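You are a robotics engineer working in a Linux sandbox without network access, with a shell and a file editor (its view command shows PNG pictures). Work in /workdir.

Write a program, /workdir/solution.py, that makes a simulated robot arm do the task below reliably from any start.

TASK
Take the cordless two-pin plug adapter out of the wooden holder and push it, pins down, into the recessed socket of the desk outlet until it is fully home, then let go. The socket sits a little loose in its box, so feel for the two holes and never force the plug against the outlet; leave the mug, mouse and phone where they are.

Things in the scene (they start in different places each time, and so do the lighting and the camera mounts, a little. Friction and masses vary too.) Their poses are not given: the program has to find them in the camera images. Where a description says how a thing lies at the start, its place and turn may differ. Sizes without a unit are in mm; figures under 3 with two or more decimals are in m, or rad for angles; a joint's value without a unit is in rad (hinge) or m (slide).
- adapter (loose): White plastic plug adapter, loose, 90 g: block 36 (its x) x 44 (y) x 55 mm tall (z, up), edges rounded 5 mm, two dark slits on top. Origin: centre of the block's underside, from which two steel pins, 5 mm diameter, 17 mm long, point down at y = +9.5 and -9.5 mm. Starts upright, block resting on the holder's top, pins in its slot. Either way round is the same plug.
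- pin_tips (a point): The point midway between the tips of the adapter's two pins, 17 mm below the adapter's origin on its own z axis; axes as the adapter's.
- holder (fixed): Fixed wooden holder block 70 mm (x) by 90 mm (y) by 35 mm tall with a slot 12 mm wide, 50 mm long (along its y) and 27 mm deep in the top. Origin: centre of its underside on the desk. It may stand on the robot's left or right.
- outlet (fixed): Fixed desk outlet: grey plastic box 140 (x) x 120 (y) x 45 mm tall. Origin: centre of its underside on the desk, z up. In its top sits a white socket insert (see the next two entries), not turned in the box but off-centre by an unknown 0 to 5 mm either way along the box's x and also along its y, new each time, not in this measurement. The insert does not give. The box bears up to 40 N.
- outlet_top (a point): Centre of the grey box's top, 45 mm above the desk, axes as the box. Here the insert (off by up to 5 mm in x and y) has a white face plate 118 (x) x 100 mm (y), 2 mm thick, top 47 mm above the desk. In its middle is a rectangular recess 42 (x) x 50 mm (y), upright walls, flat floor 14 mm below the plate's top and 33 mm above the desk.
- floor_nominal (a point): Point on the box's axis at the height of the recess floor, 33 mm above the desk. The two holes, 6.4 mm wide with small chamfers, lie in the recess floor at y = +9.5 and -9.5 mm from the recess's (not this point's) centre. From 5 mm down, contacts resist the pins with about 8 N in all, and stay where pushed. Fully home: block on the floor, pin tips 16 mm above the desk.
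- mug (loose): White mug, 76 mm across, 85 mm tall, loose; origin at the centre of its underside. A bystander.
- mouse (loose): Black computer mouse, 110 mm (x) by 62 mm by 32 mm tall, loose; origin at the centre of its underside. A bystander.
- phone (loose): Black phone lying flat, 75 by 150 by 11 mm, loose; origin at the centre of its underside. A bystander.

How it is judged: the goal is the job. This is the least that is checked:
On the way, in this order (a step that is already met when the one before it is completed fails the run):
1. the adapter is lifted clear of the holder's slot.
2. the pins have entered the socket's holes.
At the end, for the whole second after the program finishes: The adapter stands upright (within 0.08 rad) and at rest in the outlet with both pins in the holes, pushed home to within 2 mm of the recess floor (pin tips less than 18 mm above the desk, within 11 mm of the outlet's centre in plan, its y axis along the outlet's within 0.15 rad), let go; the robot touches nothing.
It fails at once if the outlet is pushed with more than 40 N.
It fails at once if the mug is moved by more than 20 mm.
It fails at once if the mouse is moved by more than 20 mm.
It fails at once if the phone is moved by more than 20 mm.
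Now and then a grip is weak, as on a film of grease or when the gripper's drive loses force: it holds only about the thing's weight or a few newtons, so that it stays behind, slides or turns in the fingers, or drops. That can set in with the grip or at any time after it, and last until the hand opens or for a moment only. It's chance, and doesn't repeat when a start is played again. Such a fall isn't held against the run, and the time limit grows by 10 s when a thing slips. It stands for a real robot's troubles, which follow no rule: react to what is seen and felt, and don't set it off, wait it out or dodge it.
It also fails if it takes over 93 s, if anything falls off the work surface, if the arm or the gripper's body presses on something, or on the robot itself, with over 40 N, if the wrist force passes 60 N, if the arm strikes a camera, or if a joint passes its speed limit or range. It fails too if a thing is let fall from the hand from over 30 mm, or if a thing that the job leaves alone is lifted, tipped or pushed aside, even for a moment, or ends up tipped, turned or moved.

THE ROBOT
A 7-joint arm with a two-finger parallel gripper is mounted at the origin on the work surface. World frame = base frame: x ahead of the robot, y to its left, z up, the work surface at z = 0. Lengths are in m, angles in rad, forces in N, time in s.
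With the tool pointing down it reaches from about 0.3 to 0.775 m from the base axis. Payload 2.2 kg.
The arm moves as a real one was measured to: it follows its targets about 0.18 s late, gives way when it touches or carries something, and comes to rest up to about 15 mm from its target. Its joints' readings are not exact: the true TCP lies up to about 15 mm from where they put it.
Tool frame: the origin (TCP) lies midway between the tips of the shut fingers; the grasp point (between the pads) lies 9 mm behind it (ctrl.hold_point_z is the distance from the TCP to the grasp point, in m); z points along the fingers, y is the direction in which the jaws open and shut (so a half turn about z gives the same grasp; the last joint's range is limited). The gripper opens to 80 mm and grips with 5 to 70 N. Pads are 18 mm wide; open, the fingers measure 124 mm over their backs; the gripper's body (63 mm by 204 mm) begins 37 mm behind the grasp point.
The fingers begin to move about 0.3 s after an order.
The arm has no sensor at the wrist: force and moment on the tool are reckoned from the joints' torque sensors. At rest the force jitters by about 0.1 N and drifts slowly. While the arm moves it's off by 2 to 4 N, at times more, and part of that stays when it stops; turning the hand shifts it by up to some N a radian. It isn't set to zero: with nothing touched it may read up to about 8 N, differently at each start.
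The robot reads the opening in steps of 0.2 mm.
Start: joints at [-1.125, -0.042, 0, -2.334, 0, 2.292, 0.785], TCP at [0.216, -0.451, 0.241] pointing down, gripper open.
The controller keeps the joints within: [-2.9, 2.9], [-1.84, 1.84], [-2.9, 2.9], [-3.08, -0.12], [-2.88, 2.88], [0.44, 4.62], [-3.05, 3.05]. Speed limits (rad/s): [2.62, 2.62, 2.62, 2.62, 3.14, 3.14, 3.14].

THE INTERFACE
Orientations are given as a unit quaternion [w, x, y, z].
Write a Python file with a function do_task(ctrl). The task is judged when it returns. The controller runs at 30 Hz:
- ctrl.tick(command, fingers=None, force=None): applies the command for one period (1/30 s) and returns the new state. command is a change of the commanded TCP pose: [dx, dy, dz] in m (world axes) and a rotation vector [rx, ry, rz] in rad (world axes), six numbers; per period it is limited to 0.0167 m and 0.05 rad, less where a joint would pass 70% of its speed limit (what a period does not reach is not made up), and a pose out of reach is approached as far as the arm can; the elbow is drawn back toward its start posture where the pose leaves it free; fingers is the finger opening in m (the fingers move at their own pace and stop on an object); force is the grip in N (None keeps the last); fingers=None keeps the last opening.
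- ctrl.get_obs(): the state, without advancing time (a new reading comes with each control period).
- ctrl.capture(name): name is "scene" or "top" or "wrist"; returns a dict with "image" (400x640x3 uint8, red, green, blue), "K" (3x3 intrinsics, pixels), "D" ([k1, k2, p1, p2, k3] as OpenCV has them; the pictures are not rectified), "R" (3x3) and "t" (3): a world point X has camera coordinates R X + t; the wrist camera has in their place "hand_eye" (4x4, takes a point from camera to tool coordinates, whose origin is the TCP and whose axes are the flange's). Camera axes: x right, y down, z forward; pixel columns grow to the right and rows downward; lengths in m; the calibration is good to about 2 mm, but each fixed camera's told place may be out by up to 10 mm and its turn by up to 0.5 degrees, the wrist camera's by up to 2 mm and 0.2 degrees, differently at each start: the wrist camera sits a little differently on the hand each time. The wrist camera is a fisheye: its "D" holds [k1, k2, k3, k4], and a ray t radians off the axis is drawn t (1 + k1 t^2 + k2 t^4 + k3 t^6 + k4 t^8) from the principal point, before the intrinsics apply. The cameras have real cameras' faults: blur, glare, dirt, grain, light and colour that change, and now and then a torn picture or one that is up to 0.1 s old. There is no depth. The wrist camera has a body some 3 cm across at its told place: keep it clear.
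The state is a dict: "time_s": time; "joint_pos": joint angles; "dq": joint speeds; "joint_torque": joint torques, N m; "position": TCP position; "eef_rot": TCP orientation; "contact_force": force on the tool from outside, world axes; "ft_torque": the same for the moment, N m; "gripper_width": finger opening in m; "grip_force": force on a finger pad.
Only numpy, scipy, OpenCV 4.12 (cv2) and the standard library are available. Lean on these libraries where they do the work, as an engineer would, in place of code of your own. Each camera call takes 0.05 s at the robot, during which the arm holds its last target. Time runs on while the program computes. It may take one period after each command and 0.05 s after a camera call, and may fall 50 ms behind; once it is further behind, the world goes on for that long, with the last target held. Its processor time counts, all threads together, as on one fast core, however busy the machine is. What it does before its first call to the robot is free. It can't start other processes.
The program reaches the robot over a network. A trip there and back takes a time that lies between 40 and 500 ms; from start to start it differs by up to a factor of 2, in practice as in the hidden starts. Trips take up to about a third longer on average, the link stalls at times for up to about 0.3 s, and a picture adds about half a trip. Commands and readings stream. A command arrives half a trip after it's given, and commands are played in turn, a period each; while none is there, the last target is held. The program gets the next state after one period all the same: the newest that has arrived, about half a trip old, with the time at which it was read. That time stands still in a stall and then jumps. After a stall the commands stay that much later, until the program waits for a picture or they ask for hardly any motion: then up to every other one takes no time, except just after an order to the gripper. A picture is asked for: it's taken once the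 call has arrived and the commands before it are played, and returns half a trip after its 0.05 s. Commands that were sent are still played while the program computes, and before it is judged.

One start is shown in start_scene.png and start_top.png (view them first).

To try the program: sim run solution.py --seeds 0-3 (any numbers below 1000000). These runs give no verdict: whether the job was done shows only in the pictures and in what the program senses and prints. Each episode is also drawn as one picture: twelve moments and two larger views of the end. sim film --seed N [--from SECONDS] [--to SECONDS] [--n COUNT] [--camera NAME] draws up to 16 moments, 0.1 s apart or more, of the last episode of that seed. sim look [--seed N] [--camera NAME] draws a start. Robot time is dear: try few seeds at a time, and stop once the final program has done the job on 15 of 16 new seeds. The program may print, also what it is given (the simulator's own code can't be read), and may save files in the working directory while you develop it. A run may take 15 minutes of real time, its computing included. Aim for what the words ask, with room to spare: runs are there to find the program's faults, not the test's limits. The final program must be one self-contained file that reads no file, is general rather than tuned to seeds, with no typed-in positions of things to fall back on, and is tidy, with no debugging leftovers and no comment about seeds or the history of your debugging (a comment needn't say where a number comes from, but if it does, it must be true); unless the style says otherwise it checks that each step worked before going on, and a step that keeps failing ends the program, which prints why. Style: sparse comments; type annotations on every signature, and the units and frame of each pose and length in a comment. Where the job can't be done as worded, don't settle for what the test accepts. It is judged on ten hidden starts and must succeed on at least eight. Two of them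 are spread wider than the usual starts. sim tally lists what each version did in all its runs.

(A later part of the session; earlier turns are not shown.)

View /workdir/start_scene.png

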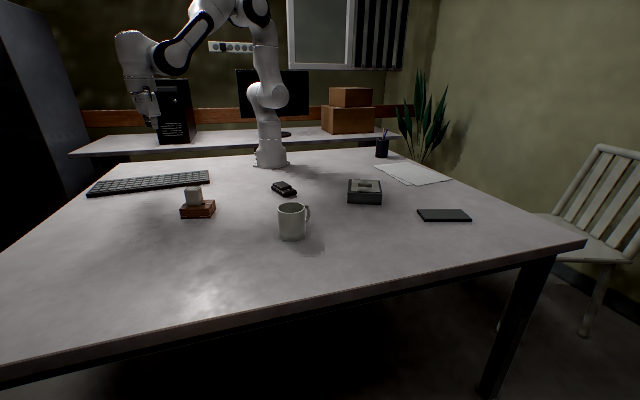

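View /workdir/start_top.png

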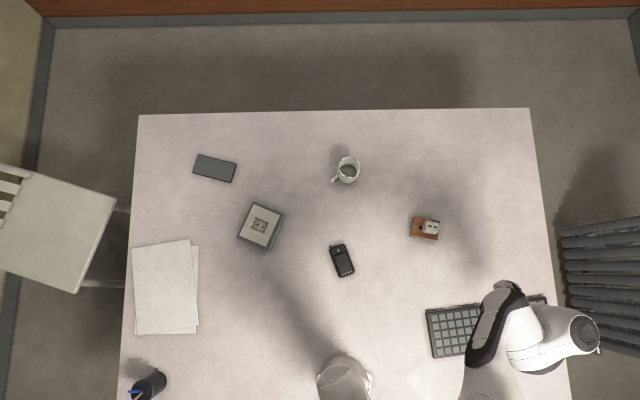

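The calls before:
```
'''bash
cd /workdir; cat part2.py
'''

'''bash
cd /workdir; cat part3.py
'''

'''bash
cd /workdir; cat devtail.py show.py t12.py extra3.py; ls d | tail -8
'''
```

```text
# ---------------------------------------------------------------- the arm

# Modified Denavit-Hartenberg rows: a (m), d (m), alpha (rad).
LINKS = ((0, 0.333, 0), (0, 0, -np.pi / 2), (0, 0.316, np.pi / 2), (0.0825, 0, np.pi / 2),
         (-0.0825, 0.384, -np.pi / 2), (0, 0, np.pi / 2), (0.088, 0, np.pi / 2))
FLANGE = pose((0, 0, 0.2192), (0, 0, -np.pi / 4))  # the TCP in the last joint's frame
# The arm acts like springs at the tool (N/m, N m/rad) and joints (N m/rad), with dry friction (N m).
TOOL_STIFFNESS = np.diag([400, 400, 400, 15, 15, 15])
JOINT_STIFFNESS = np.diag([40, 30, 50, 25, 35, 25, 10])
JOINT_FRICTION = np.array([0.5, 1.1, 0.55, 1.2, 0.55, 0.8, 0.4])
JOINT_LOWER = np.array([-2.9, -1.84, -2.9, -3.08, -2.88, 0.44, -3.05])  # rad
JOINT_UPPER = np.array([2.9, 1.84, 2.9, -0.12, 2.88, 4.62, 3.05])  # rad
GRIP_FORCE, BUMP_FORCE = 60.0, 18.0  # N


class Mishap(Exception):
    """Something went wrong that a fresh look at the plug may put right."""


class Dropped(Mishap):
    """The plug has left the fingers."""


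def kinematics(joints: Array) -> tuple[Array, Array, Array]:
    """For joint angles (rad): the TCP's pose, its Jacobian and the wrist's place (m); world."""
    frame, frames = np.eye(4), []
    for (a, d, alpha), angle in zip(LINKS, joints):
        ca, sa, c, s = np.cos(alpha), np.sin(alpha), np.cos(angle), np.sin(angle)
        frame = frame @ np.array([[c, -s, 0, a], [s * ca, c * ca, -sa, -sa * d],
                                  [s * sa, c * sa, ca, ca * d], [0, 0, 0, 1]])
        frames.append(frame)
    tool, axes, origins = frame @ FLANGE, np.array(frames)[:, :3, 2], np.array(frames)[:, :3, 3]
    return tool, np.c_[np.cross(axes, tool[:3, 3] - origins), axes].T, origins[4]


def route(start: Array, goal: Array, speed: float) -> Array:
    """World TCP poses, one a period, of a smooth straight move at a mean speed (m/s).

    A large turn about the vertical goes the way round that the last joint allows.
    """
    ends = []
    for tool in (start, goal):
        lean = tilt(-tool[:3, 2])
        middle = azimuth(tool) + np.pi / 4
        yaw = middle + wrapped(heading(pose(rotvec=-lean) @ tool) - middle)
        ends.append(np.r_[tool[:3, 3], lean, yaw])
    change = ends[1] - ends[0]
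    if abs(wrapped(change[6])) < 0.5:
        change[6] = wrapped(change[6])
    length = norm(change[:3])
    sweep = wrapped(azimuth(goal) - azimuth(start))
    turn = max(norm(change[3:] * (1.4, 1.4, 0, 1)), abs(change[6] - sweep), 1.2 * abs(sweep))
    seconds = max(length / speed, turn / 0.9, np.sqrt(4 * length), 0.2)
    u = np.linspace(0, 1, round(seconds / DT) + 1)[1:, None]
    steps = ends[0] + change * u * u * (3 - 2 * u)
    return pose(steps[:, :3], steps[:, 3:6]) @ pose(rotvec=steps[:, 6:] * (0, 0, 1)) @ FLIP


def rehearse(joints: Array, goal: Array) -> Optional[Array]:
    """Joint angles (rad) after a move to a world TCP pose; None if the arm cannot follow."""
    for target in [*route(kinematics(joints)[0], goal, 0.25)[::3], goal, goal]:
        tool, jacobian, wrist = kinematics(joints)
        solver = np.linalg.pinv(jacobian)
        elbow_pull = (np.eye(7) - solver @ jacobian)[:, 2] * -0.09 * joints[2]
        step = solver @ difference(target, tool) + elbow_pull
        joints = joints + step
        margin = np.minimum(joints - JOINT_LOWER, JOINT_UPPER - joints).min()
        if margin < 0.08 or abs(step).max() > 0.19 or wrist[2] < 0.12:
            return None
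    return joints


class Arm:
    """Motion, gripper and wrist camera. All goals are world poses of the TCP."""

    def __init__(self, ctrl: Any) -> None:
        self.ctrl = ctrl
        self.state = ctrl.get_obs()
        self.lean = np.zeros(3)  # rad: the hand's true tilt against its reading, arm-plane axes
        self.command = self.tool
        self.trim = np.zeros(6)  # learnt offset of the command from the goal; m, rad, world axes
        self.assist = np.zeros(6)  # further offset that takes up joint friction; likewise
        self.held_width: Optional[float] = None  # m

    def leaned(self, tool: Array, sign: int = 1) -> Array:
        """A world TCP pose with the hand's lean added or (sign -1) taken out."""
        lean = pose(rotvec=(0, 0, azimuth(tool)))[:3, :3] @ self.lean
        return displaced(tool, np.r_[0, 0, 0, sign * lean])

    def level(self, upright: Array) -> Array:
        """Learn the lean from the measured world pose of an upright thing; returns it corrected."""
        before = self.tool
        self.lean = pose(rotvec=(0, 0, -azimuth(before)))[:3, :3] @ -tilt(upright[:3, 2])
        self.command = self.leaned(self.command)
        return self.tool @ inv(before) @ upright

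    @property
    def tool(self) -> Array:
        turn = Rotation.from_quat(self.state["eef_rot"], scalar_first=True)
        return self.leaned(pose(self.state["position"], turn.as_rotvec()))

    @property
    def joints(self) -> Array:
        return np.asarray(self.state["joint_pos"])

    @property
    def force(self) -> Array:
        return np.asarray(self.state["contact_force"])

    @property
    def grips_firmly(self) -> bool:
        return self.state["grip_force"] > GRIP_FORCE / 2

    def send(self, command: Array, **gripper: Optional[float]) -> None:
        last = self.leaned(self.command, -1)
        change = difference(self.leaned(command, -1), last)
        change /= max(1.0, norm(change[:3]) / 0.016, norm(change[3:]) / 0.048)
        self.state = self.ctrl.tick(change, **gripper)
        self.command = self.leaned(displaced(last, change))
        if self.held_width and self.state["gripper_width"] < self.held_width - 0.01:
            self.held_width = None
            raise Dropped("the plug slipped out of the fingers")

    def wait(self, seconds: float) -> None:
        for _ in range(round(seconds / DT)):
            self.send(self.command)

    def guard(self, free_force: Array, limit: float = BUMP_FORCE) -> None:
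        """Drop the load on the tool and give up the step if the force (N) strays too far."""
        if norm(self.force - free_force) > limit:
            self.move(self.tool, guarded=False)
            raise Mishap("the hand met an unexpected force")

    def move(self, goal: Array, speed: float = 0.25, guarded: bool = True) -> None:
        """Smooth straight move at a mean speed (m/s), without feedback."""
        free_force = self.force
        if norm(goal[:3, 3] - self.command[:3, 3]) > 0.15:
            self.trim[:] = 0
        self.assist[:] = 0
        for command in route(self.command, displaced(goal, self.trim), speed):
            self.send(command)
            if guarded:
                self.guard(free_force)

    def steer(self, goal: Array, point: Array, velocity: Sequence[float] = (0, 0, 0),
              push: Optional[float] = None, rub: Sequence[float] = (0, 0)) -> Array:
        """One period of feedback on a point (pose, tool frame); returns its error (m, rad, world).

        velocity (m/s, world) is the goal's. If the point is to push down (N), its height is left
        alone and the sideways give is cancelled. rub (m, world) is added to the command.
        """
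        tool = self.tool
        error = difference(goal @ point, tool @ point)
        if push is not None:
            error[2] = 0
        lever = tool[:3, :3] @ point[:3, 3]
        wanted = np.r_[error[:3] - np.cross(error[3:] / 2, lever), error[3:] / 2]
        self.trim += DT * np.clip(wanted, *np.outer((-1, 1), [0.004] * 3 + [0.03] * 3))
        jacobian = kinematics(self.joints)[1]
        give = jacobian @ inv(jacobian.T @ TOOL_STIFFNESS @ jacobian + JOINT_STIFFNESS)
        travel = np.linalg.pinv(jacobian) @ (wanted + 0.7 * np.r_[velocity, 0, 0, 0])
        friction = give @ (0.55 * JOINT_FRICTION * np.clip(travel / 0.004, -1, 1))
        load = np.array([0, 0, -(push or 0.0)])
        sag = give @ jacobian.T @ np.r_[load, np.cross(lever, load)] * (1, 1, 0, 1, 1, 1)
        self.assist += 0.5 * (friction + sag + 0.2 * wanted - self.assist)
        self.send(displaced(goal, self.trim + self.assist + np.r_[rub, 0, 0, 0, 0]))
        return error

    def settle(self, goal: Array, tolerance: float, speed: float, patience: float,
               point: Array = np.eye(4)) -> None:
        """Move (m/s), then correct for up to patience (s) until the point is within tolerance (m)."""
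        self.move(goal, speed)
        self.wait(0.4)
        free_force, good = self.force, 0
        for _ in range(round(patience / DT)):
            error = self.steer(goal, point)
            self.guard(free_force)
            close = norm(error[:3] * (1, 1, 0.5)) < tolerance and norm(error[3:]) < 0.025
            good = good + 1 if close else 0
            if good > 5:
                break

    def rest(self) -> None:
        """Wait until the arm stands still."""
        recent = []
        for _ in range(60):
            self.send(self.command)
            recent.append(self.state["position"])
            if len(recent) > 8 and np.ptp(recent[-6:], axis=0).max() < 0.0004:
                break

    def look(self) -> View:
        """A wrist picture taken at rest."""
        self.rest()
        shot = self.ctrl.capture("wrist")
        self.state = self.ctrl.get_obs()
        view = View(shot, self.tool, self.state["gripper_width"])
        behind = difference(self.command, view.tool)
        if not self.held_width and (norm(behind[:3]) > 0.03 or norm(behind[3:]) > 0.1):
            self.command = view.tool  # the controller has dropped part of a move
        return view

    def fingers(self, opening: float, force: Optional[float] = None) -> None:
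        """Order an opening (m) and a grip (N), and wait for the fingers to stop."""
        self.held_width = None
        self.send(self.command, fingers=opening, force=force)
        widths = [self.state["gripper_width"]]
        for _ in range(75):
            self.send(self.command)
            widths.append(self.state["gripper_width"])
            moved = abs(widths[-1] - widths[0]) > 0.003
            if abs(widths[-1] - opening) < 0.003 or (moved and np.ptp(widths[-14:]) < 0.0005):
                break
```

```text
# ---------------------------------------------------------------- the job

GRIP_HEIGHT = 0.037  # m, plug frame
STANDOFF = pose((0, 0, -0.045))  # tool frame: where the hand pauses before and after a grasp
TRAVEL_HEIGHT = 0.16  # m, world: with the TCP this high a held plug clears the mug
FEEL_FORCE, SEAT_FORCE, FORCE_LIMIT = 4.0, 19.0, 31.0  # N on the outlet
ENTERED = 0.0025  # m: pin tips this far below the floor are in the holes
SEEN = 12.0  # score below which a match of the plug may be chance
ATTEMPTS = 6

# Spheres that cover the gripper's body and the flange: centre and radius (m, tool frame).
HAND_SPHERES = np.array(
    [(x, y, z, 0.012) for x in (-0.02, 0.02) for y in np.linspace(-0.09, 0.09, 9)
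     for z in (-0.058, -0.1)] + [(0, 0, -0.14, 0.045), (0, 0, -0.2, 0.05)])
# Points (m, plug frame) on which the plug can rest.
PLUG_HULL = np.array(
    [(x, y, z) for x in (-0.018, 0, 0.018) for y in (-0.022, 0, 0.022)
     for z in (0, PLUG_HALF[2], PLUG_HEIGHT)] + [(0, y, -PIN_LENGTH) for y in (-PIN_Y, PIN_Y)])
# Rotation vectors (rad) that stand the plug on its pins, an x face, a y face or its top.
FACES = np.array([(0, 0, 0), (0, np.pi / 2, 0), (np.pi / 2, 0, 0), (np.pi, 0, 0)])


class Plan(NamedTuple):
    cost: float
    grasp: Array  # the TCP in the plug frame
    target: Array  # world pose to which the plug is taken


def grasp_pose(quarter_turns: int, pitch: float, height: float) -> Array:
    """The TCP in the plug frame, for a grip at a height (m) on the block.

    The jaws close across y or, with odd turns, x; the hand is pitched (rad) off the plug's axis.
    """
    return (pose((0, 0, height), (0, 0, quarter_turns * np.pi / 2)) @ pose(rotvec=(0, pitch, 0))
            @ FLIP @ pose((0, 0, 0.005)))


def gripped_width(grasp: Array) -> float:
    """Width (m) of the plug between the jaws, for a TCP pose in the plug frame."""
    return float(2 * abs(grasp[:3, 1]) @ PLUG_HALF)


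def opening_for(grasp: Array) -> float:
    """Opening (m) for a grasp (plug frame); less for a fallen plug, which may lie close to things."""
    return 0.068 if grasp[2, 2] < -0.99 else 0.058


def rolled_over(plugs: Array) -> Array:
    """World poses of lying plugs, had they come to rest on the next face round their axis."""
    rise = (abs(plugs[..., 2, :2]) * (PLUG_HALF[1::-1] - PLUG_HALF[:2])).sum(-1)
    return pose(rise[..., None] * (0, 0, 1)) @ plugs @ pose(rotvec=(0, 0, np.pi / 2))


def squared(hand: Array) -> Array:
    """A plug pose in the tool frame, turned about its centre to lie flat between the pads."""
    across = hand[:3, abs(hand[1, :3]).argmax()]
    turn = np.cross(across * np.sign(across[1]), (0, 1, 0))
    return displaced(hand @ CENTRE, np.r_[0, 0, 0, turn]) @ inv(CENTRE)


def aloft(tool: Array) -> Array:
    """A world TCP pose raised to at least the travel height."""
    return raised(tool, max(TRAVEL_HEIGHT - tool[2, 3], 0))


class Job:
    """The steps of the task and what is known so far."""

    def __init__(self, ctrl: Any) -> None:
        self.arm = Arm(ctrl)
        self.parked = self.arm.tool  # world pose of the TCP that leaves the overhead view free
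        self.overhead: list[View] = []
        self.overhead_error = np.zeros(3)  # m, world: wrist camera's places less the overhead's
        self.mug: Optional[Array] = None  # m, world; only looked for after a drop
        self.dark_cells = np.zeros((0, 3))  # m, world: the mouse and the phone, likewise
        self.camera = np.zeros(3)  # m, tool frame
        self.socket = self.holder = np.eye(4)  # world poses; the holder's is that of its top
        self.plug = np.eye(4)  # world pose where the plug was last known to be
        self.known: Optional[Array] = None  # world pose of the free plug, if there is no doubt
        self.hand = np.eye(4)  # pose of the held plug, tool frame
        self.hand_views: list[View] = []
        self.opening = 0.0  # m, of the fingers before and after the present grasp
        self.free_force = np.zeros(3)  # N, world: the reading while nothing is touched

    # ------------------------------------------------------------ the scene

    @property
    def desk(self) -> float:
        """World height (m) of the desk."""
        return self.socket[2, 3] - FLOOR_HEIGHT

    def fixtures(self) -> list[Box]:
        """The outlet and the holder as solid boxes."""
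        return [(self.socket, np.array([-0.07, -0.06, -0.05]), np.array([0.07, 0.06, RECESS_DEPTH])),
                (self.holder, np.array([-0.035, -0.045, -0.05]), np.array([0.035, 0.045, -0.002]))]

    def ground(self, points: Array) -> Array:
        """World height (m) of whatever fixed thing lies under each world point."""
        def within(frame: Array, half: Sequence[float]) -> Array:
            return (abs(apply(inv(frame), points)[..., :2]) < half).all(-1)

        return self.desk + np.select(
            [within(self.socket, (0.021, 0.025)), within(self.socket, (0.07, 0.06)),
             within(self.holder, (0.006, 0.025)), within(self.holder, (0.035, 0.045))],
            [FLOOR_HEIGHT, PLATE_TOP, 0.008, HOLDER_TOP])

    def overhead_views(self) -> list[View]:
        return [View(self.arm.ctrl.capture("top")) for _ in range(3)]

    def overhead_places(self, match: Callable[..., list[Match]]) -> Iterator[Array]:
        """World poses to try for a thing: its best in each overhead picture, then the others."""
        others = []
        for view in self.overhead:
            best, *rest = match(view, np.array(DESK_CENTRE), DESK_HALF, DESK_CELL,
                                np.arange(24) * np.pi / 24)
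            others += rest
            if NEAR < norm(best[0][:2, 3]) < FAR:
                yield facing_out(best[0])
        for place, _ in sorted(others, key=lambda other: -other[1]):
            if NEAR < norm(place[:2, 3]) < FAR:
                yield facing_out(place)

    def locate_socket(self) -> None:
        """Find the outlet from above, then the socket from close by."""
        self.overhead = self.overhead_views()
        for height, place in zip((0.13, 0.17, 0.12) * 2, self.overhead_places(match_socket)):
            self.arm.move(place @ pose((0, 0, height)) @ FLIP, 0.3)
            view = self.arm.look()
            socket, quality = self.find_socket(view, place, [])
            if quality > 0.6:
                self.socket = self.arm.level(socket)
                self.camera = view.shot["hand_eye"][:3, 3]
                self.overhead_error = self.socket[:3, 3] - place[:3, 3]
                return
        raise Failure("the socket cannot be found")

    def find_socket(self, view: View, near: Array, screens: Sequence[Box]) -> Match:
        """World pose of the socket within a few cm of the world pose near."""
        yaws = heading(near) + np.linspace(-0.2, 0.2, 9)
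        rough, _ = match_socket(view, near[:3, 3], (0.13, 0.13), 0.002, yaws)[0]
        return fit([view], rough, socket_model, [0.01] * 3 + [0.03] * 3, (8, 5, 3, 2), screens)

    def track_socket(self, view: View, plug: Array, doubt: float) -> None:
        """Refresh the socket's pose, known to doubt (m), with the plug at a world pose."""
        screens, rough = [plug_box(plug)], doubt > 0.002
        found = [fit([view], self.socket, socket_model, [doubt] * 3 + [2 * doubt] * 3,
                     (10, 6, 3, 2) if rough else (4, 3, 2), screens)]
        if rough and found[0][1] < 0.8:
            found.append(self.find_socket(view, self.socket, screens))
        socket, quality = max(found, key=lambda result: result[1])
        if quality > 0.4:
            self.socket = socket

    # ------------------------------------------------------------ the free plug

    def locate_plug(self) -> Array:
        """World pose of the plug as it stands in the holder."""
        for back, place in zip((0.01, 0.06, 0.035) * 2, self.overhead_places(match_holder)):
            place = pose(self.overhead_error) @ place
            self.arm.move(place @ pose((-back, 0, 0.125)) @ FLIP, 0.3)
            view = self.arm.look()
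            rough, match = match_slits(view, place)
            guesses = mutated(rough, [0.003, 0.003, 0.005, 0.005, 0.005, 0.04], 1500)
            plugs, scores = search_plug(view, guesses, [0.001] * 3 + [0, 0, 0.02], (1.6, 1.3, 1, 1))
            if match > 0.5 and scores[0] > 20:
                self.holder, _ = fit([view], plugs[0], plug_model,
                                     [0.005] * 3 + [0.01, 0.01, 0.05], (3, 2))
                return self.holder
        raise Failure("the plug cannot be found in its holder")

    def resting_poses(self, view: View, spot: Array, count: int) -> list[tuple[Array, list[float]]]:
        """Random world poses in which the plug could rest around a world point (m).

        They come in groups, each with the spread (m, rad) by which its poses may be adjusted.
        """
        def dropped(face_odds: Sequence[float], lean: float) -> tuple[Array, Array]:
            centres = spot + RNG.normal(size=(count, 3)) * (0.018, 0.018, 0)
            plugs = (pose(centres, RNG.normal(size=(count, 3)) * (lean, lean, 0))
                     @ pose(rotvec=RNG.uniform(-np.pi, np.pi, (count, 1)) * (0, 0, 1))
                     @ pose(rotvec=RNG.choice(FACES, count, p=face_odds)) @ inv(CENTRE))
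            hull = apply(plugs, PLUG_HULL)
            ground = self.ground(hull)
            plugs[:, 2, 3] += (ground - hull[..., 2]).max(1)
            return plugs, np.ptp(ground, axis=1) > 0

        flat, _ = dropped((0, 0.47, 0.47, 0.06), 0)
        leaning, propped = dropped((0.3, 0.35, 0.35, 0), 0.35)
        groups = [(flat, [0.002, 0.002, 0.001, 0.005, 0.005, 0.05]),
                  (leaning[propped][:count // 2], [0.002] * 3 + [0.05] * 3)]
        for seat in (self.holder, raised(self.socket, PIN_LENGTH / 2)):
            if norm(seat[:2, 3] - spot[:2]) < 0.06:
                under_slits, _ = match_slits(view, pose((*spot[:2] - seat[:2, 3], 0)) @ seat)
                standing = mutated(np.array([seat, under_slits]),
                                   [0.005, 0.005, 0.007, 0.12, 0.12, 0.06], count // 5)
                groups.append((standing, [0.002] * 3 + [0.04] * 3))
        return [group for group in groups if len(group[0]) > 100]

    def examine(self, spot: Array) -> Match:
        """The likeliest world pose of the plug, any way up, around a world point (m)."""
        above = pose((*spot[:2], TRAVEL_HEIGHT), (0, 0, np.arctan2(spot[1], spot[0]))) @ FLIP
        views, screens, found = [], self.fixtures(), []
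        for offset in ((-0.08, 0.06, 0), (-0.06, -0.02, 0)):  # m, tool frame
            self.arm.move(above @ pose(offset), 0.3)
            views.append(self.arm.look())
        for first, second in (views, views[::-1]):
            for guesses, spread in self.resting_poses(first, spot, 14000):
                plugs, _ = search_plug(first, guesses, spread, (2.5, 1.8, 1.3), screens, 24)
                rivals = mutated(rolled_over(plugs[:3]), np.multiply(spread, (2, 2, 1, 1, 1, 1)), 200)
                rivals, _ = search_plug(first, rivals, spread, (1.8, 1.3), screens, 3)
                plugs, spread = np.concatenate([plugs[:4], rivals[:2]]), np.multiply(spread, 0.4)
                plugs, scores = refine_plugs(first, plugs, spread, (1.3, 1, 0.8, 0.8), screens)
                shifted, _ = refine_plugs(second, plugs, [0.002] * 3 + [0] * 3, (2, 1.4), screens)
                _, more = refine_plugs(second, shifted, spread / 2, (1, 0.8, 0.8), screens)
                # The fixtures' own edges lend some score to any pose on them.
                on_fixture = self.ground((plugs @ CENTRE)[:, :3, 3]) > self.desk
                found += zip(plugs, scores + np.maximum(more, 0) - 25 * on_fixture)
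        return max(found, key=lambda candidate: candidate[1])

    def likely_spots(self) -> Iterator[tuple[Array, float]]:
        """World points (m) at which to look for a lost plug, and the score needed at each."""
        last = (self.plug @ CENTRE)[:3, 3]
        seats = sorted((self.holder[:3, 3], self.socket[:3, 3]), key=lambda seat: norm(seat - last))
        if norm(seats[0][:2] - last[:2]) < 0.05:
            yield (seats[0] + last) / 2, 28
        self.arm.move(self.parked, 0.3)
        self.arm.rest()
        views = self.overhead_views()
        (old, grid), (new, _) = local_contrast(self.overhead), local_contrast(views)
        grid = grid + self.overhead_error
        from_outlet, from_holder = (box_distance(grid, box) for box in self.fixtures())
        dark = cv2.erode((np.maximum(old, new) < -0.5).astype(np.uint8), None) > 0
        self.dark_cells = grid[dark & (np.minimum(from_outlet, from_holder) > 0.03)]
        self.mug = find_mug(views[0]) + self.overhead_error
        allowed = (from_holder > 0.012) & (norm(grid - last, axis=-1) < 0.35) & (grid[..., 0] > NEAR)
        clearest, next_clearest = changed_spots(old, new, grid, allowed)
        yield from ((clearest, 18), (seats[0], 22), (next_clearest, 22), (seats[1], 22))

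    def find_lost_plug(self) -> Array:
        """World pose of a plug that has left the hand."""
        for spot, needed in self.likely_spots():
            plug, score = self.examine(spot)
            if score > needed:
                return plug
        raise Failure("the plug cannot be found")

    # ------------------------------------------------------------ grasping

    def effort(self, plug: Array, grasp: Array) -> float:
        """Cost of a grasp (plug frame) on a plug (world pose); infinite if it touches something."""
        tool = plug @ grasp
        lean = np.arccos(np.clip(-tool[2, 2], -1, 1))
        if lean > 1.05:
            return np.inf
        jaw = opening_for(grasp) / 2
        fingers = [(0, side * (jaw + out), z, radius) for side in (-1, 1)
                   for out, z, radius in ((0.006, -0.009, 0.011), (0.011, -0.032, 0.013))]
        spheres = np.vstack([HAND_SPHERES, fingers, [*self.camera, 0.022]])
        centres, radii = apply(tool, spheres[:, :3]), spheres[:, 3]
        heights = centres[:, 2] - radii - self.desk
        gaps = [heights, *(box_distance(centres, box) - radii for box in self.fixtures())]
        if self.mug is not None:
            beside = norm(centres[:, :2] - self.mug[:2], axis=1) - radii - MUG_REACH
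            gaps.append(np.maximum(beside, heights - MUG_HEIGHT - 0.005))
        for i in np.flatnonzero(heights < 0.045):
            beside = norm(self.dark_cells[:, :2] - centres[i, :2], axis=1).min(initial=1) - radii[i]
            gaps.append([max(beside - 0.01, heights[i] - MOUSE_HEIGHT)])
        gap, twist = np.concatenate(gaps).min(), abs(wrapped(heading(tool) - azimuth(tool)))
        return np.inf if gap < 0.001 else lean ** 2 + 0.12 * twist + 30 * max(0.012 - gap, 0)

    def transfers(self, plug: Array, targets: Sequence[tuple[Array, float]],
                  pitches: Array, heights: Sequence[float]) -> list[Plan]:
        """Clear ways, cheapest first, to take a plug at a world pose to one of some targets.
< truncated lines 273-282 >
...end_on)
            for target, extra in targets if cost < np.inf else ():
                plans.append(Plan(cost + extra + self.effort(target, grasp), grasp, target))
        return sorted((plan for plan in plans if plan.cost < np.inf), key=lambda plan: plan.cost)

    def workable(self, plug: Array, plans: Sequence[Plan]) -> Optional[Plan]:
        """The first of the plans for a plug (world pose) that the joints can carry out."""
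        for plan in plans:
            pick, place, joints = plug @ plan.grasp, plan.target @ plan.grasp, self.arm.joints
            for goal in (aloft(pick @ STANDOFF), pick, aloft(pick), aloft(place), place):
                joints = None if joints is None else rehearse(joints, goal)
            if joints is not None:
                return plan
        return None

    def plan(self, plug: Array) -> tuple[Array, Optional[Array]]:
        """A grasp (plug frame) for a plug at a world pose, and where to put it down on the way.

        If no grasp fits both here and in the socket, the plug is first laid on the face plate:
        the second result is then its pose there (socket frame), else None.
        """
        sockets = [(socket, 0.0) for socket in (self.socket, self.socket @ HALF_TURN)
                   if not self.pins_in(plug) or socket[:3, 0] @ plug[:3, 0] > 0]
        steep = np.linspace(-1.1, 1.1, 23), [GRIP_HEIGHT]
        plan = self.workable(plug, self.transfers(plug, sockets, *steep)[:12])
        if plan:
            self.socket = plan.target
            return plan.grasp, None
        layovers = []
        for face, thickness in zip(FACES[1:3], PLUG_HALF):
            for yaw in np.arange(8) * np.pi / 4:
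                beside_recess = pose((-0.04, 0, RECESS_DEPTH + thickness), (0, 0, yaw))
                layover = facing_out(self.socket) @ beside_recess @ pose(rotvec=face) @ inv(CENTRE)
                onward = self.workable(layover, self.transfers(layover, sockets, *steep)[:2])
                if onward:
                    layovers += [(layover, onward.cost), (layover @ HALF_TURN, onward.cost)]
        any_way = np.arange(-12, 12) * np.pi / 12, [0.012, 0.025, GRIP_HEIGHT, 0.046]
        plan = self.workable(plug, self.transfers(plug, layovers, *any_way)[:20])
        if plan:
            return plan.grasp, inv(self.socket) @ plan.target
        raise Failure("the plug lies where the hand cannot take it without touching something")

    def grasp(self, plug: Array, grasp: Array) -> None:
        """Take hold of the plug, which is at about a world pose, with a grasp (plug frame)."""
        arm, self.plug = self.arm, plug
        self.opening = opening_for(grasp)
        arm.send(arm.command, fingers=self.opening)
        standoff = plug @ grasp @ STANDOFF
        if norm(difference(standoff, arm.tool)[3:]) > 0.5 or standoff[2, 3] < 0.1:
            arm.move(aloft(standoff))
        arm.settle(standoff, 0.003, 0.12, 0.7)
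        view, screens = arm.look(), self.fixtures()
        doubt = 0.003 if plug[2, 2] > 0.95 else 0.005  # m
        guesses = mutated(plug, [doubt] * 3 + [0.02, 0.02, 0.03], 5000)
        adjustment = [0.0012] * 3 + [0.012] * 3, (3, 2.5, 2, 1.6, 1.3, 1, 1)
        plugs, scores = search_plug(view, guesses, *adjustment, screens)
        if abs(plug[2, 2]) < 0.3:
            rivals, rival_scores = search_plug(view, rolled_over(guesses), *adjustment, screens)
            if rival_scores[0] > max(scores[0] + 4, SEEN):
                self.known = rivals[0]
                raise Mishap("the plug lies on another face than it seemed")
        if scores[0] > SEEN:
            self.plug, _ = fit([view], plugs[0], plug_model,
                               [0.002] * 3 + [0.015] * 3, (2, 2), screens)
        arm.settle(self.plug @ grasp, 0.0015, 0.05, 1.5)
        self.free_force = arm.force
        self.hand, self.hand_views = squared(inv(arm.tool) @ self.plug), []
        self.hand[1, 3] -= (self.hand @ CENTRE)[1, 3]
        self.grip()

    def grip(self) -> None:
        """Close the fingers on the supported plug until they hold it firmly."""
        arm = self.arm
        for _ in range(5):
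            arm.fingers(0.0, GRIP_FORCE)
            width, expected = arm.state["gripper_width"], gripped_width(inv(self.hand))
            if abs(width + expected - 2 * PLUG_HALF[:2].sum()) < 0.001 and abs(self.held[2, 2]) < 0.3:
                self.known = rolled_over(self.held)
                raise Mishap("the plug lies on another face than it seemed")
            if abs(width - expected) > 0.003:
                raise Mishap("the fingers did not close on the plug")
            if arm.grips_firmly:
                arm.held_width = width
                return
            print("the grip is weak: gripping again")
            arm.fingers(width + 0.012)
        raise Mishap("the grip stays weak")

    def track_hand(self, view: View) -> None:
        """Refresh the plug's pose in the hand, where it may have slid or turned."""
        socket, *corners = self.fixtures()[0]
        screens, view = [(inv(view.tool) @ socket, *corners)], view.in_tool_frame()
        spread = [0.001, 0.001, 0.001, 0.003, 0.02, 0.003]
        kept, _ = fit([view], self.hand, plug_model, spread, (2, 2), screens)
        guesses = np.concatenate([mutated(self.hand, [0.002, 0.001, 0.004, 0, 0.04, 0], 1500),
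                                  mutated(self.hand, [0.005, 0.0007, 0.01, 0, 0.2, 0], 2500)])
        plugs, _ = search_plug(view, guesses, [0.001, 0.0005, 0.001, 0, 0.02, 0],
                               (2.5, 2, 1.6, 1.3, 1, 1), screens)
        moved, _ = fit([view], plugs[0], plug_model, spread, (2, 2), screens)
        rivals = np.array([self.hand, kept, moved])
        tops = view.project(apply(rivals, np.array([(0, 0, PLUG_HEIGHT)])))[:, 0]
        shifted = norm(tops - tops[0], axis=1) > 1.2  # px
        views = [*self.hand_views[-2:], view]
        judges = [view] if shifted.any() else views
        _, kept_score, moved_score = sum(score_plug(v, rivals, 1, screens * (v is view))
                                         for v in judges)
        margin = 3 + 60 * min(norm(difference(moved, kept)[3:]), 0.1)
        choice = 2 if moved_score > max(kept_score + margin, SEEN) else 1
        self.hand_views = [view] if shifted[choice] else views
        self.hand, _ = fit(self.hand_views, squared(rivals[choice]), plug_model,
                           [0.0015, 0.001, 0.0015, 0.004, 0.015, 0.004], (2, 2))

    def let_go(self) -> None:
        """Open the hand and back away along the fingers."""
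        self.arm.fingers(self.opening)
        if self.arm.tool[2, 3] < TRAVEL_HEIGHT - 0.03:
            self.arm.move(self.arm.tool @ STANDOFF, 0.12, guarded=False)

    # ------------------------------------------------------------ plugging in

    @property
    def held(self) -> Array:
        """World pose of the held plug."""
        return self.arm.tool @ self.hand

    def tips(self, plug: Array) -> Array:
        """Position (m, socket frame) of the pin tips of a plug at a world pose."""
        return (inv(self.socket) @ plug @ TIPS)[:3, 3]

    def pins_in(self, plug: Array) -> bool:
        tips = self.tips(plug)
        return bool(tips[2] < -ENTERED and norm(tips[:2]) < 0.008)

    def tool_for(self, tips: Sequence[float]) -> Array:
        """World TCP pose that holds the plug upright with its pin tips at a point (m, socket)."""
        return self.socket @ pose(tips) @ inv(self.hand @ TIPS)

    def observe(self, doubt: float) -> None:
        """Measure the held plug and the socket, known to doubt (m), in one picture."""
        view = self.arm.look()
        self.track_hand(view)
        self.track_socket(view, view.tool @ self.hand, doubt)

    def carry(self, target: Array) -> None:
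        """Lift the plug clear and bring it over a pose in the socket frame."""
        arm, start = self.arm, self.arm.tool
        arm.move(raised(start, 0.03), 0.06)
        arm.move(aloft(raised(start, 0.03)), 0.15)
        arm.move(aloft(self.socket @ target @ inv(self.hand)))
        self.observe(0.005)

    def put_down(self, target: Array) -> None:
        """Lay the plug on the face plate at a pose in the socket frame, and let go."""
        self.carry(target)
        for height, speed in ((0.012, 0.1), (-0.001, 0.03)):  # m, m/s
            self.arm.settle(self.socket @ raised(target, height) @ inv(self.hand), 0.002, speed, 1.0)
        self.known = self.held
        self.let_go()

    def align(self) -> None:
        """Hold the pin tips just above the face plate, over the holes."""
        for _ in range(4):
            goal = self.tool_for((0, 0, RECESS_DEPTH + 0.006))
            self.arm.settle(goal, 0.001, 0.06, 1.5, self.hand @ TIPS)
            self.observe(0.002)
            upright = self.held[:3, 2] @ self.socket[:3, 2] > np.cos(0.05)
            if upright and norm(self.tips(self.held)[:2]) < 0.004:
                return
        raise Mishap("the plug does not settle over the holes")

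    def feel(self) -> None:
        """Lower the pins, and rub them lightly round on the floor until they drop into the holes."""
        arm = self.arm
        height = self.tips(self.held)[2]  # m, of the goal over the floor
        touching, radius = 0.0, 0.006  # s; m, of the commanded circle, most of which friction eats
        forces, track = [arm.force], []
        self.free_force = arm.force
        for _ in range(round(11 / DT)):
            tips = self.tips(self.held)
            if tips[2] < -ENTERED - 0.0005 or height < -0.03:
                return
            if tips[2] > 0.002 and not touching and len(forces) < 4 / DT:
                forces.append(arm.force)
                self.free_force = np.median(forces[-45:], axis=0)
            else:
                touching += DT
            arm.guard(self.free_force)
            rate = np.clip(0.0025 * ((arm.force - self.free_force)[2] - FEEL_FORCE), -0.01, 0.01)
            height += rate * DT
            track.append(tips[:2])
            if touching > 1.3:
                swing = np.ptp(track[-15:], axis=0).mean() / 2
                radius = np.clip(radius + DT * (0.0025 - swing), 0.003, 0.014)
            circle = radius * np.array([np.cos(12 * touching), np.sin(12 * touching)])
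            arm.steer(self.tool_for((0, 0, height)), self.hand @ TIPS, (0, 0, rate),
                      FEEL_FORCE * min(touching, 1.0), circle * np.clip(2 * touching - 1.6, 0, 1))

    def enter(self) -> None:
        """Get the pins into the holes."""
        for tries_left in (2, 1, 0):
            self.align()
            self.feel()
            self.arm.move(raised(self.arm.tool, -0.003), 0.06)
            self.observe(0.001)
            if self.pins_in(self.held):
                return
            if not tries_left or not self.arm.grips_firmly:
                break
            print("the pins have not found the holes: lifting and aiming again")
            self.arm.move(raised(self.arm.tool, 0.012), 0.06)
        self.plug, self.arm.held_width = self.held, None
        raise Mishap("the pins do not find the holes with this grip")

    def seat(self) -> bool:
        """Push the plug in, then take the load off. Tells whether it came to a firm stop."""
        arm, (x, y, height) = self.arm, self.tips(self.held)
        heights, trim, firm = [], arm.trim.copy(), False
        for _ in range(round(8 / DT)):
            arm.guard(self.free_force, FORCE_LIMIT)
            load = (arm.force - self.free_force)[2]
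            heights.append(self.tips(self.held)[2])
            stopped = len(heights) > 12 and np.ptp(heights[-12:]) < 0.0003
            wanted = SEAT_FORCE + (5 if stopped and heights[-1] > 0.0015 - PIN_LENGTH else 0)
            firm = stopped and load > wanted - 3
            if firm or heights[-1] < -PIN_LENGTH - 0.006:
                break
            rate = np.clip(0.002 * (load - wanted), -0.016, 0.01)
            height += rate * DT
            arm.trim[:] = trim
            arm.steer(self.tool_for((x, y, height)), self.hand @ TIPS, (0, 0, rate), max(load, 0))
        self.plug = self.held
        arm.move(raised(arm.tool, -0.002), 0.06, guarded=False)
        return bool(firm)

    def plug_height(self) -> float:
        """How far (m) the released plug is seen to stand above the recess floor."""
        for _ in range(2):
            view = self.arm.look()
            self.track_socket(view, self.plug, 0.003)
            screens = self.fixtures()
            guesses = self.socket @ pose(np.outer(np.linspace(-0.001, 0.015, 17), (0, 0, 1)))
            guesses = mutated(guesses, [0.0005, 0.0005, 0.0005, 0, 0, 0.02], 30)
            plugs, scores = search_plug(view, guesses, [0, 0, 0.0004, 0, 0, 0], (1.6, 1), screens, 3)
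            plug, quality = fit([view], plugs[0], plug_model,
                                [0.0005, 0.0005, 0.002, 0.004, 0.004, 0.02], (2, 2), screens)
            if scores[0] > SEEN and quality > 0.3:
                return float((inv(self.socket) @ plug)[2, 3])
            self.arm.move(aloft(self.arm.tool @ pose((-0.04, 0, 0))))
        return np.inf

    def plug_in(self) -> bool:
        """Put the held plug into the socket and let go. Tells whether it is home."""
        if not self.pins_in(self.held):
            self.carry(np.eye(4))
            self.enter()
        if not self.arm.grips_firmly:
            print("the grip has gone weak: gripping again")
            self.arm.fingers(self.opening)
            self.grip()
            self.observe(0.001)
        firm = self.seat()
        self.let_go()
        return firm and self.plug_height() < 0.002

    def run(self) -> None:
        arm = self.arm
        self.locate_socket()
        self.known, layover = self.locate_plug(), None
        for _ in range(ATTEMPTS):
            try:
                if not arm.held_width:
                    plug = self.find_lost_plug() if self.known is None else self.known
                    self.known = None
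                    grasp, layover = self.plan(plug)
                    self.grasp(plug, grasp)
                if layover is not None:
                    print("laying the plug on the face plate to change the grasp")
                    self.put_down(layover)
                elif self.plug_in():
                    print("the plug is home")
                    return
                else:
                    print("the plug is not home yet")
            except Mishap as mishap:
                print(mishap)
                if isinstance(mishap, Dropped):
                    self.plug = self.held
                if not arm.held_width:
                    self.let_go()
            if not arm.held_width:
                arm.move(aloft(arm.command), 0.2, guarded=False)
        raise Failure(f"the plug is not home after {ATTEMPTS} attempts")


def do_task(ctrl: Any) -> None:
    try:
        Job(ctrl).run()
    except (Failure, Mishap) as problem:
        print(f"stopped: {problem}")
```

```text

import pickle,time as _t,traceback
def fmt(T): return ' '.join(f'{x:.1f}' for x in np.r_[T[:3,3]*1e3,Rotation.from_matrix(T[:3,:3]).as_rotvec()*1e3])
LOG=dict(ticks=[],shots=[],ev=[]);JOB=[];Q=[]
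def _wrap(name):
    f=getattr(Job,name)
    def g(s,*a,**k):
        Q.clear()
        try: r=f(s,*a,**k)
        except Exception as e:
            print(f"{s.arm.state['time_s']:.1f} {name} RAISED {e}");raise
        x=''
        if name=='track_hand': x=f'n{len(s.hand_views)} sc {SC[-1]:.0f} '+fmt(inv(FLIP)@s.hand)
        if name in('track_socket','locate_socket'): x=fmt(s.socket)
        if name=='locate_plug': x=fmt(r)+f' sc {SC[-1]:.0f}'
        if name=='plan': x=fmt(inv(FLIP)@r[0])+(' LAYOVER '+fmt(r[1]) if r[1] is not None else '')
        if name=='examine': x=fmt(r[0])+f' spot {np.round(a[0],3)} sc {r[1]:.0f}'
        if name=='plug_height': x=f'{r*1e3:.1f}'
        if name=='grasp': x=f'sc {np.round(SC[-2:],1)}'
        if name in('align','feel','seat','enter'): x=f'tips {np.round(s.tips(s.held)*1e3,1)} F {np.round(s.arm.force,1)}'
        LOG['ev'].append(dict(name=name,t=s.arm.state['time_s'],shot=len(LOG['shots'])-1,socket=s.socket,hand=s.hand,plug=r if name=='locate_plug' else r[0] if name=='examine' else s.plug,holder=s.holder,arg=a[0] if name=='examine' else None,best=SB[-1] if SB else None,err=s.overhead_error,dark=s.dark_cells if name=='plan' else None,mug=s.mug,tick=len(LOG['ticks'])))
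        if VERBOSE or name not in('track_socket','carry','let_go','observe','find_lost_plug'): print(f"{s.arm.state['time_s']:.1f} {name} {x} q{np.round(Q[-3:],2)}")
        Q.clear()
        return r
    setattr(Job,name,g)
VERBOSE=False
for _n in [n for n in vars(Job) if n[0]!='_' and callable(getattr(Job,n)) and n not in('run','tool_for','tips','pins_in','fixtures','screens','ground','find_socket','resting_poses','effort','grip','transfers','workable','overhead_views','overhead_places','plug_in','likely_spots')]: _wrap(_n)
SC=[];SB=[];_sp=search_plug
def search_plug(*a,**k):
    r=_sp(*a,**k);SC.append(r[1][0]);SB.append(r[0][0]);return r
_fit=fit
def fit(*a,**k):
    r=_fit(*a,**k);Q.append(r[1]);return r
_send=Arm.send
def send(s,c,**k):
    try:_send(s,c,**k)
    finally: LOG['ticks'].append((s.command,s.state))
Arm.send=send
_V=View.__init__
def vinit(s,shot,tool=None,opening=0.):
    _V(s,shot,tool,opening)
    if not any(shot is x[0] for x in LOG['shots']): LOG['shots'].append((shot,tool,opening))
View.__init__=vinit
_do=do_task
EXTRA=None
def do_task(ctrl):
    try:
        _i=Job.__init__
        def init(s,c): _i(s,c);JOB.append(s)
        Job.__init__=init
        _do(ctrl)
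        if EXTRA: EXTRA(JOB[-1])
    except Exception: print(traceback.format_exc())
    finally:
        fn=f'/workdir/d/r_{_t.time():.1f}.pkl';pickle.dump(LOG,open(fn,'wb'));print(fn)
import sys
from t8 import *
from plot import plot
def load(f): return pickle.load(open(f,'rb'))
def traces(L,t0=0,t1=999,fn='m1.png'):
    T=[(c,o) for c,o in L['ticks'] if t0<=o['time_s']<=t1];t=np.array([o['time_s'] for c,o in T])
    ev=[e for e in L['ev'] if e['t']<=t[-1] and e['name'] in('align','feel')][-1];S=inv(ev['socket']);P=ev['hand']@pose((0,0,-.017))
    A=np.array([S@pose(o['position'],Rotation.from_quat(o['eef_rot'],scalar_first=True).as_rotvec())@P for c,o in T]);C=np.array([S@c@P for c,o in T])
    plot([('xyz'[k],np.c_[C[:,k,3],A[:,k,3]].clip(*((-.012,.012) if k<2 else (-.06,.03)))*1e3) for k in range(3)]+[('rot',Rotation.from_matrix(A[:,:3,:3]).as_rotvec().clip(-.05,.05)*1e3),('F',[o['contact_force'] for c,o in T]),('w',[(o['gripper_width']*1e3,o['grip_force']) for c,o in T])],t,fn,H=170)
def pics(L,fn='m.png',sel=None):
    ims=[];done=set()
    for e in L['ev'][::-1]:
        if e['shot'] in done or e['name'] not in('survey','find_upright_plug','locate_socket','locate_plug','examine','track_hand','track_socket'): continue
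        done.add(e['shot']);v=View(*L['shots'][e['shot']])
        if v.tool is None: continue
        plug=v.tool@e['hand'] if v.opening<.05 else e['plug']
        im=draw(v,[(plug,plug_model,[]),(e['socket'],lambda x:SOCKET_EDGES,[plug_box(plug)])],2,120,(300,230));cv2.putText(im,f"{e['t']:.1f} {e['name']}",(5,15),0,.5,(0,255,255));ims.append(im)
    ims=ims[::-1];sheet(ims if sel is None else ims[sel],4,fn)
if __name__=='__main__':
    L=load(sys.argv[1]);pics(L)
    if len(sys.argv)>2: traces(L,float(sys.argv[2]),float(sys.argv[3]))
exec(open('show.py').read().split("if __name__")[0]);exec(open('part1.py').read()+open('part2.py').read()+open('part3.py').read())
from multiprocessing import Pool
import sys
cases=[]
for f in sorted(glob.glob('d/r_*.pkl'))[int(sys.argv[1]):]:
    L=load(f)
    for e in L['ev']:
        if e['name']=='examine': cases.append((e,[L['shots'][e['shot']-k] for k in (1,0)],L['ticks'][e['tick']-1][1],([x for x in L['ev'] if x['name']=='plan' and x['t']>=e['t']]+[{}])[0]))
def one(i):
    e,sh,o,pl=cases[i];views=[View(*s) for s in sh];it=iter(views)
    j=Job.__new__(Job);j.socket,j.holder=e['socket'],e['holder'];j.arm=type('A',(),dict(move=lambda *a,**k:0,look=lambda s:next(it),joints=o['joint_pos']))()
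    t=time.process_time();P,sc=j.examine(e['arg']);t1=time.process_time();j.mug=e.get('mug');j.dark_cells=pl.get('dark',np.zeros((0,3)));j.camera=sh[0][0]['hand_eye'][:3,3]
    try: g,l=j.plan(P);m=f'{np.arccos(-g[2,2]):.1f} {"lay" if l is not None else "direct"}'
    except Failure: m='NONE'
    im=draw(views[0],[(P,plug_model,j.fixtures())],3,50);cv2.putText(im,f'{i} {sc:.0f} {m} {t1-t:.0f}+{time.process_time()-t1:.0f}s',(5,15),0,.55,(0,255,255),2);return im
with Pool(4) as P: ims=P.map(one,range(len(cases)))
sheet(ims,5)
# dev only: lose the plug once, a random time into the carry
import random as _r
_carry=Job.carry;DROP=dict(n=None,done=False)
def carry(s,t):
    if DROP['n'] is None: DROP['n']=_r.SystemRandom().randint(*WINDOW);print('   drop at tick',DROP['n'])
    _carry(s,t)
Job.carry=carry
_s2=Arm.send
def send2(s,c,**k):
    if DROP['n'] is not None:
        DROP['n']-=1
        if DROP['n']==0: k=dict(fingers=.052)
        if DROP['n']==-8: k=dict(fingers=0.)
    _s2(s,c,**k)
Arm.send=send2
r_1799221401.2.pkl
r_1799221489.3.pkl
r_1799221741.6.pkl
r_1799221754.8.pkl
r_1799221771.7.pkl
r_1799221873.2.pkl
s_1799215155.45.pkl
s_1799215155.64.pkl
```

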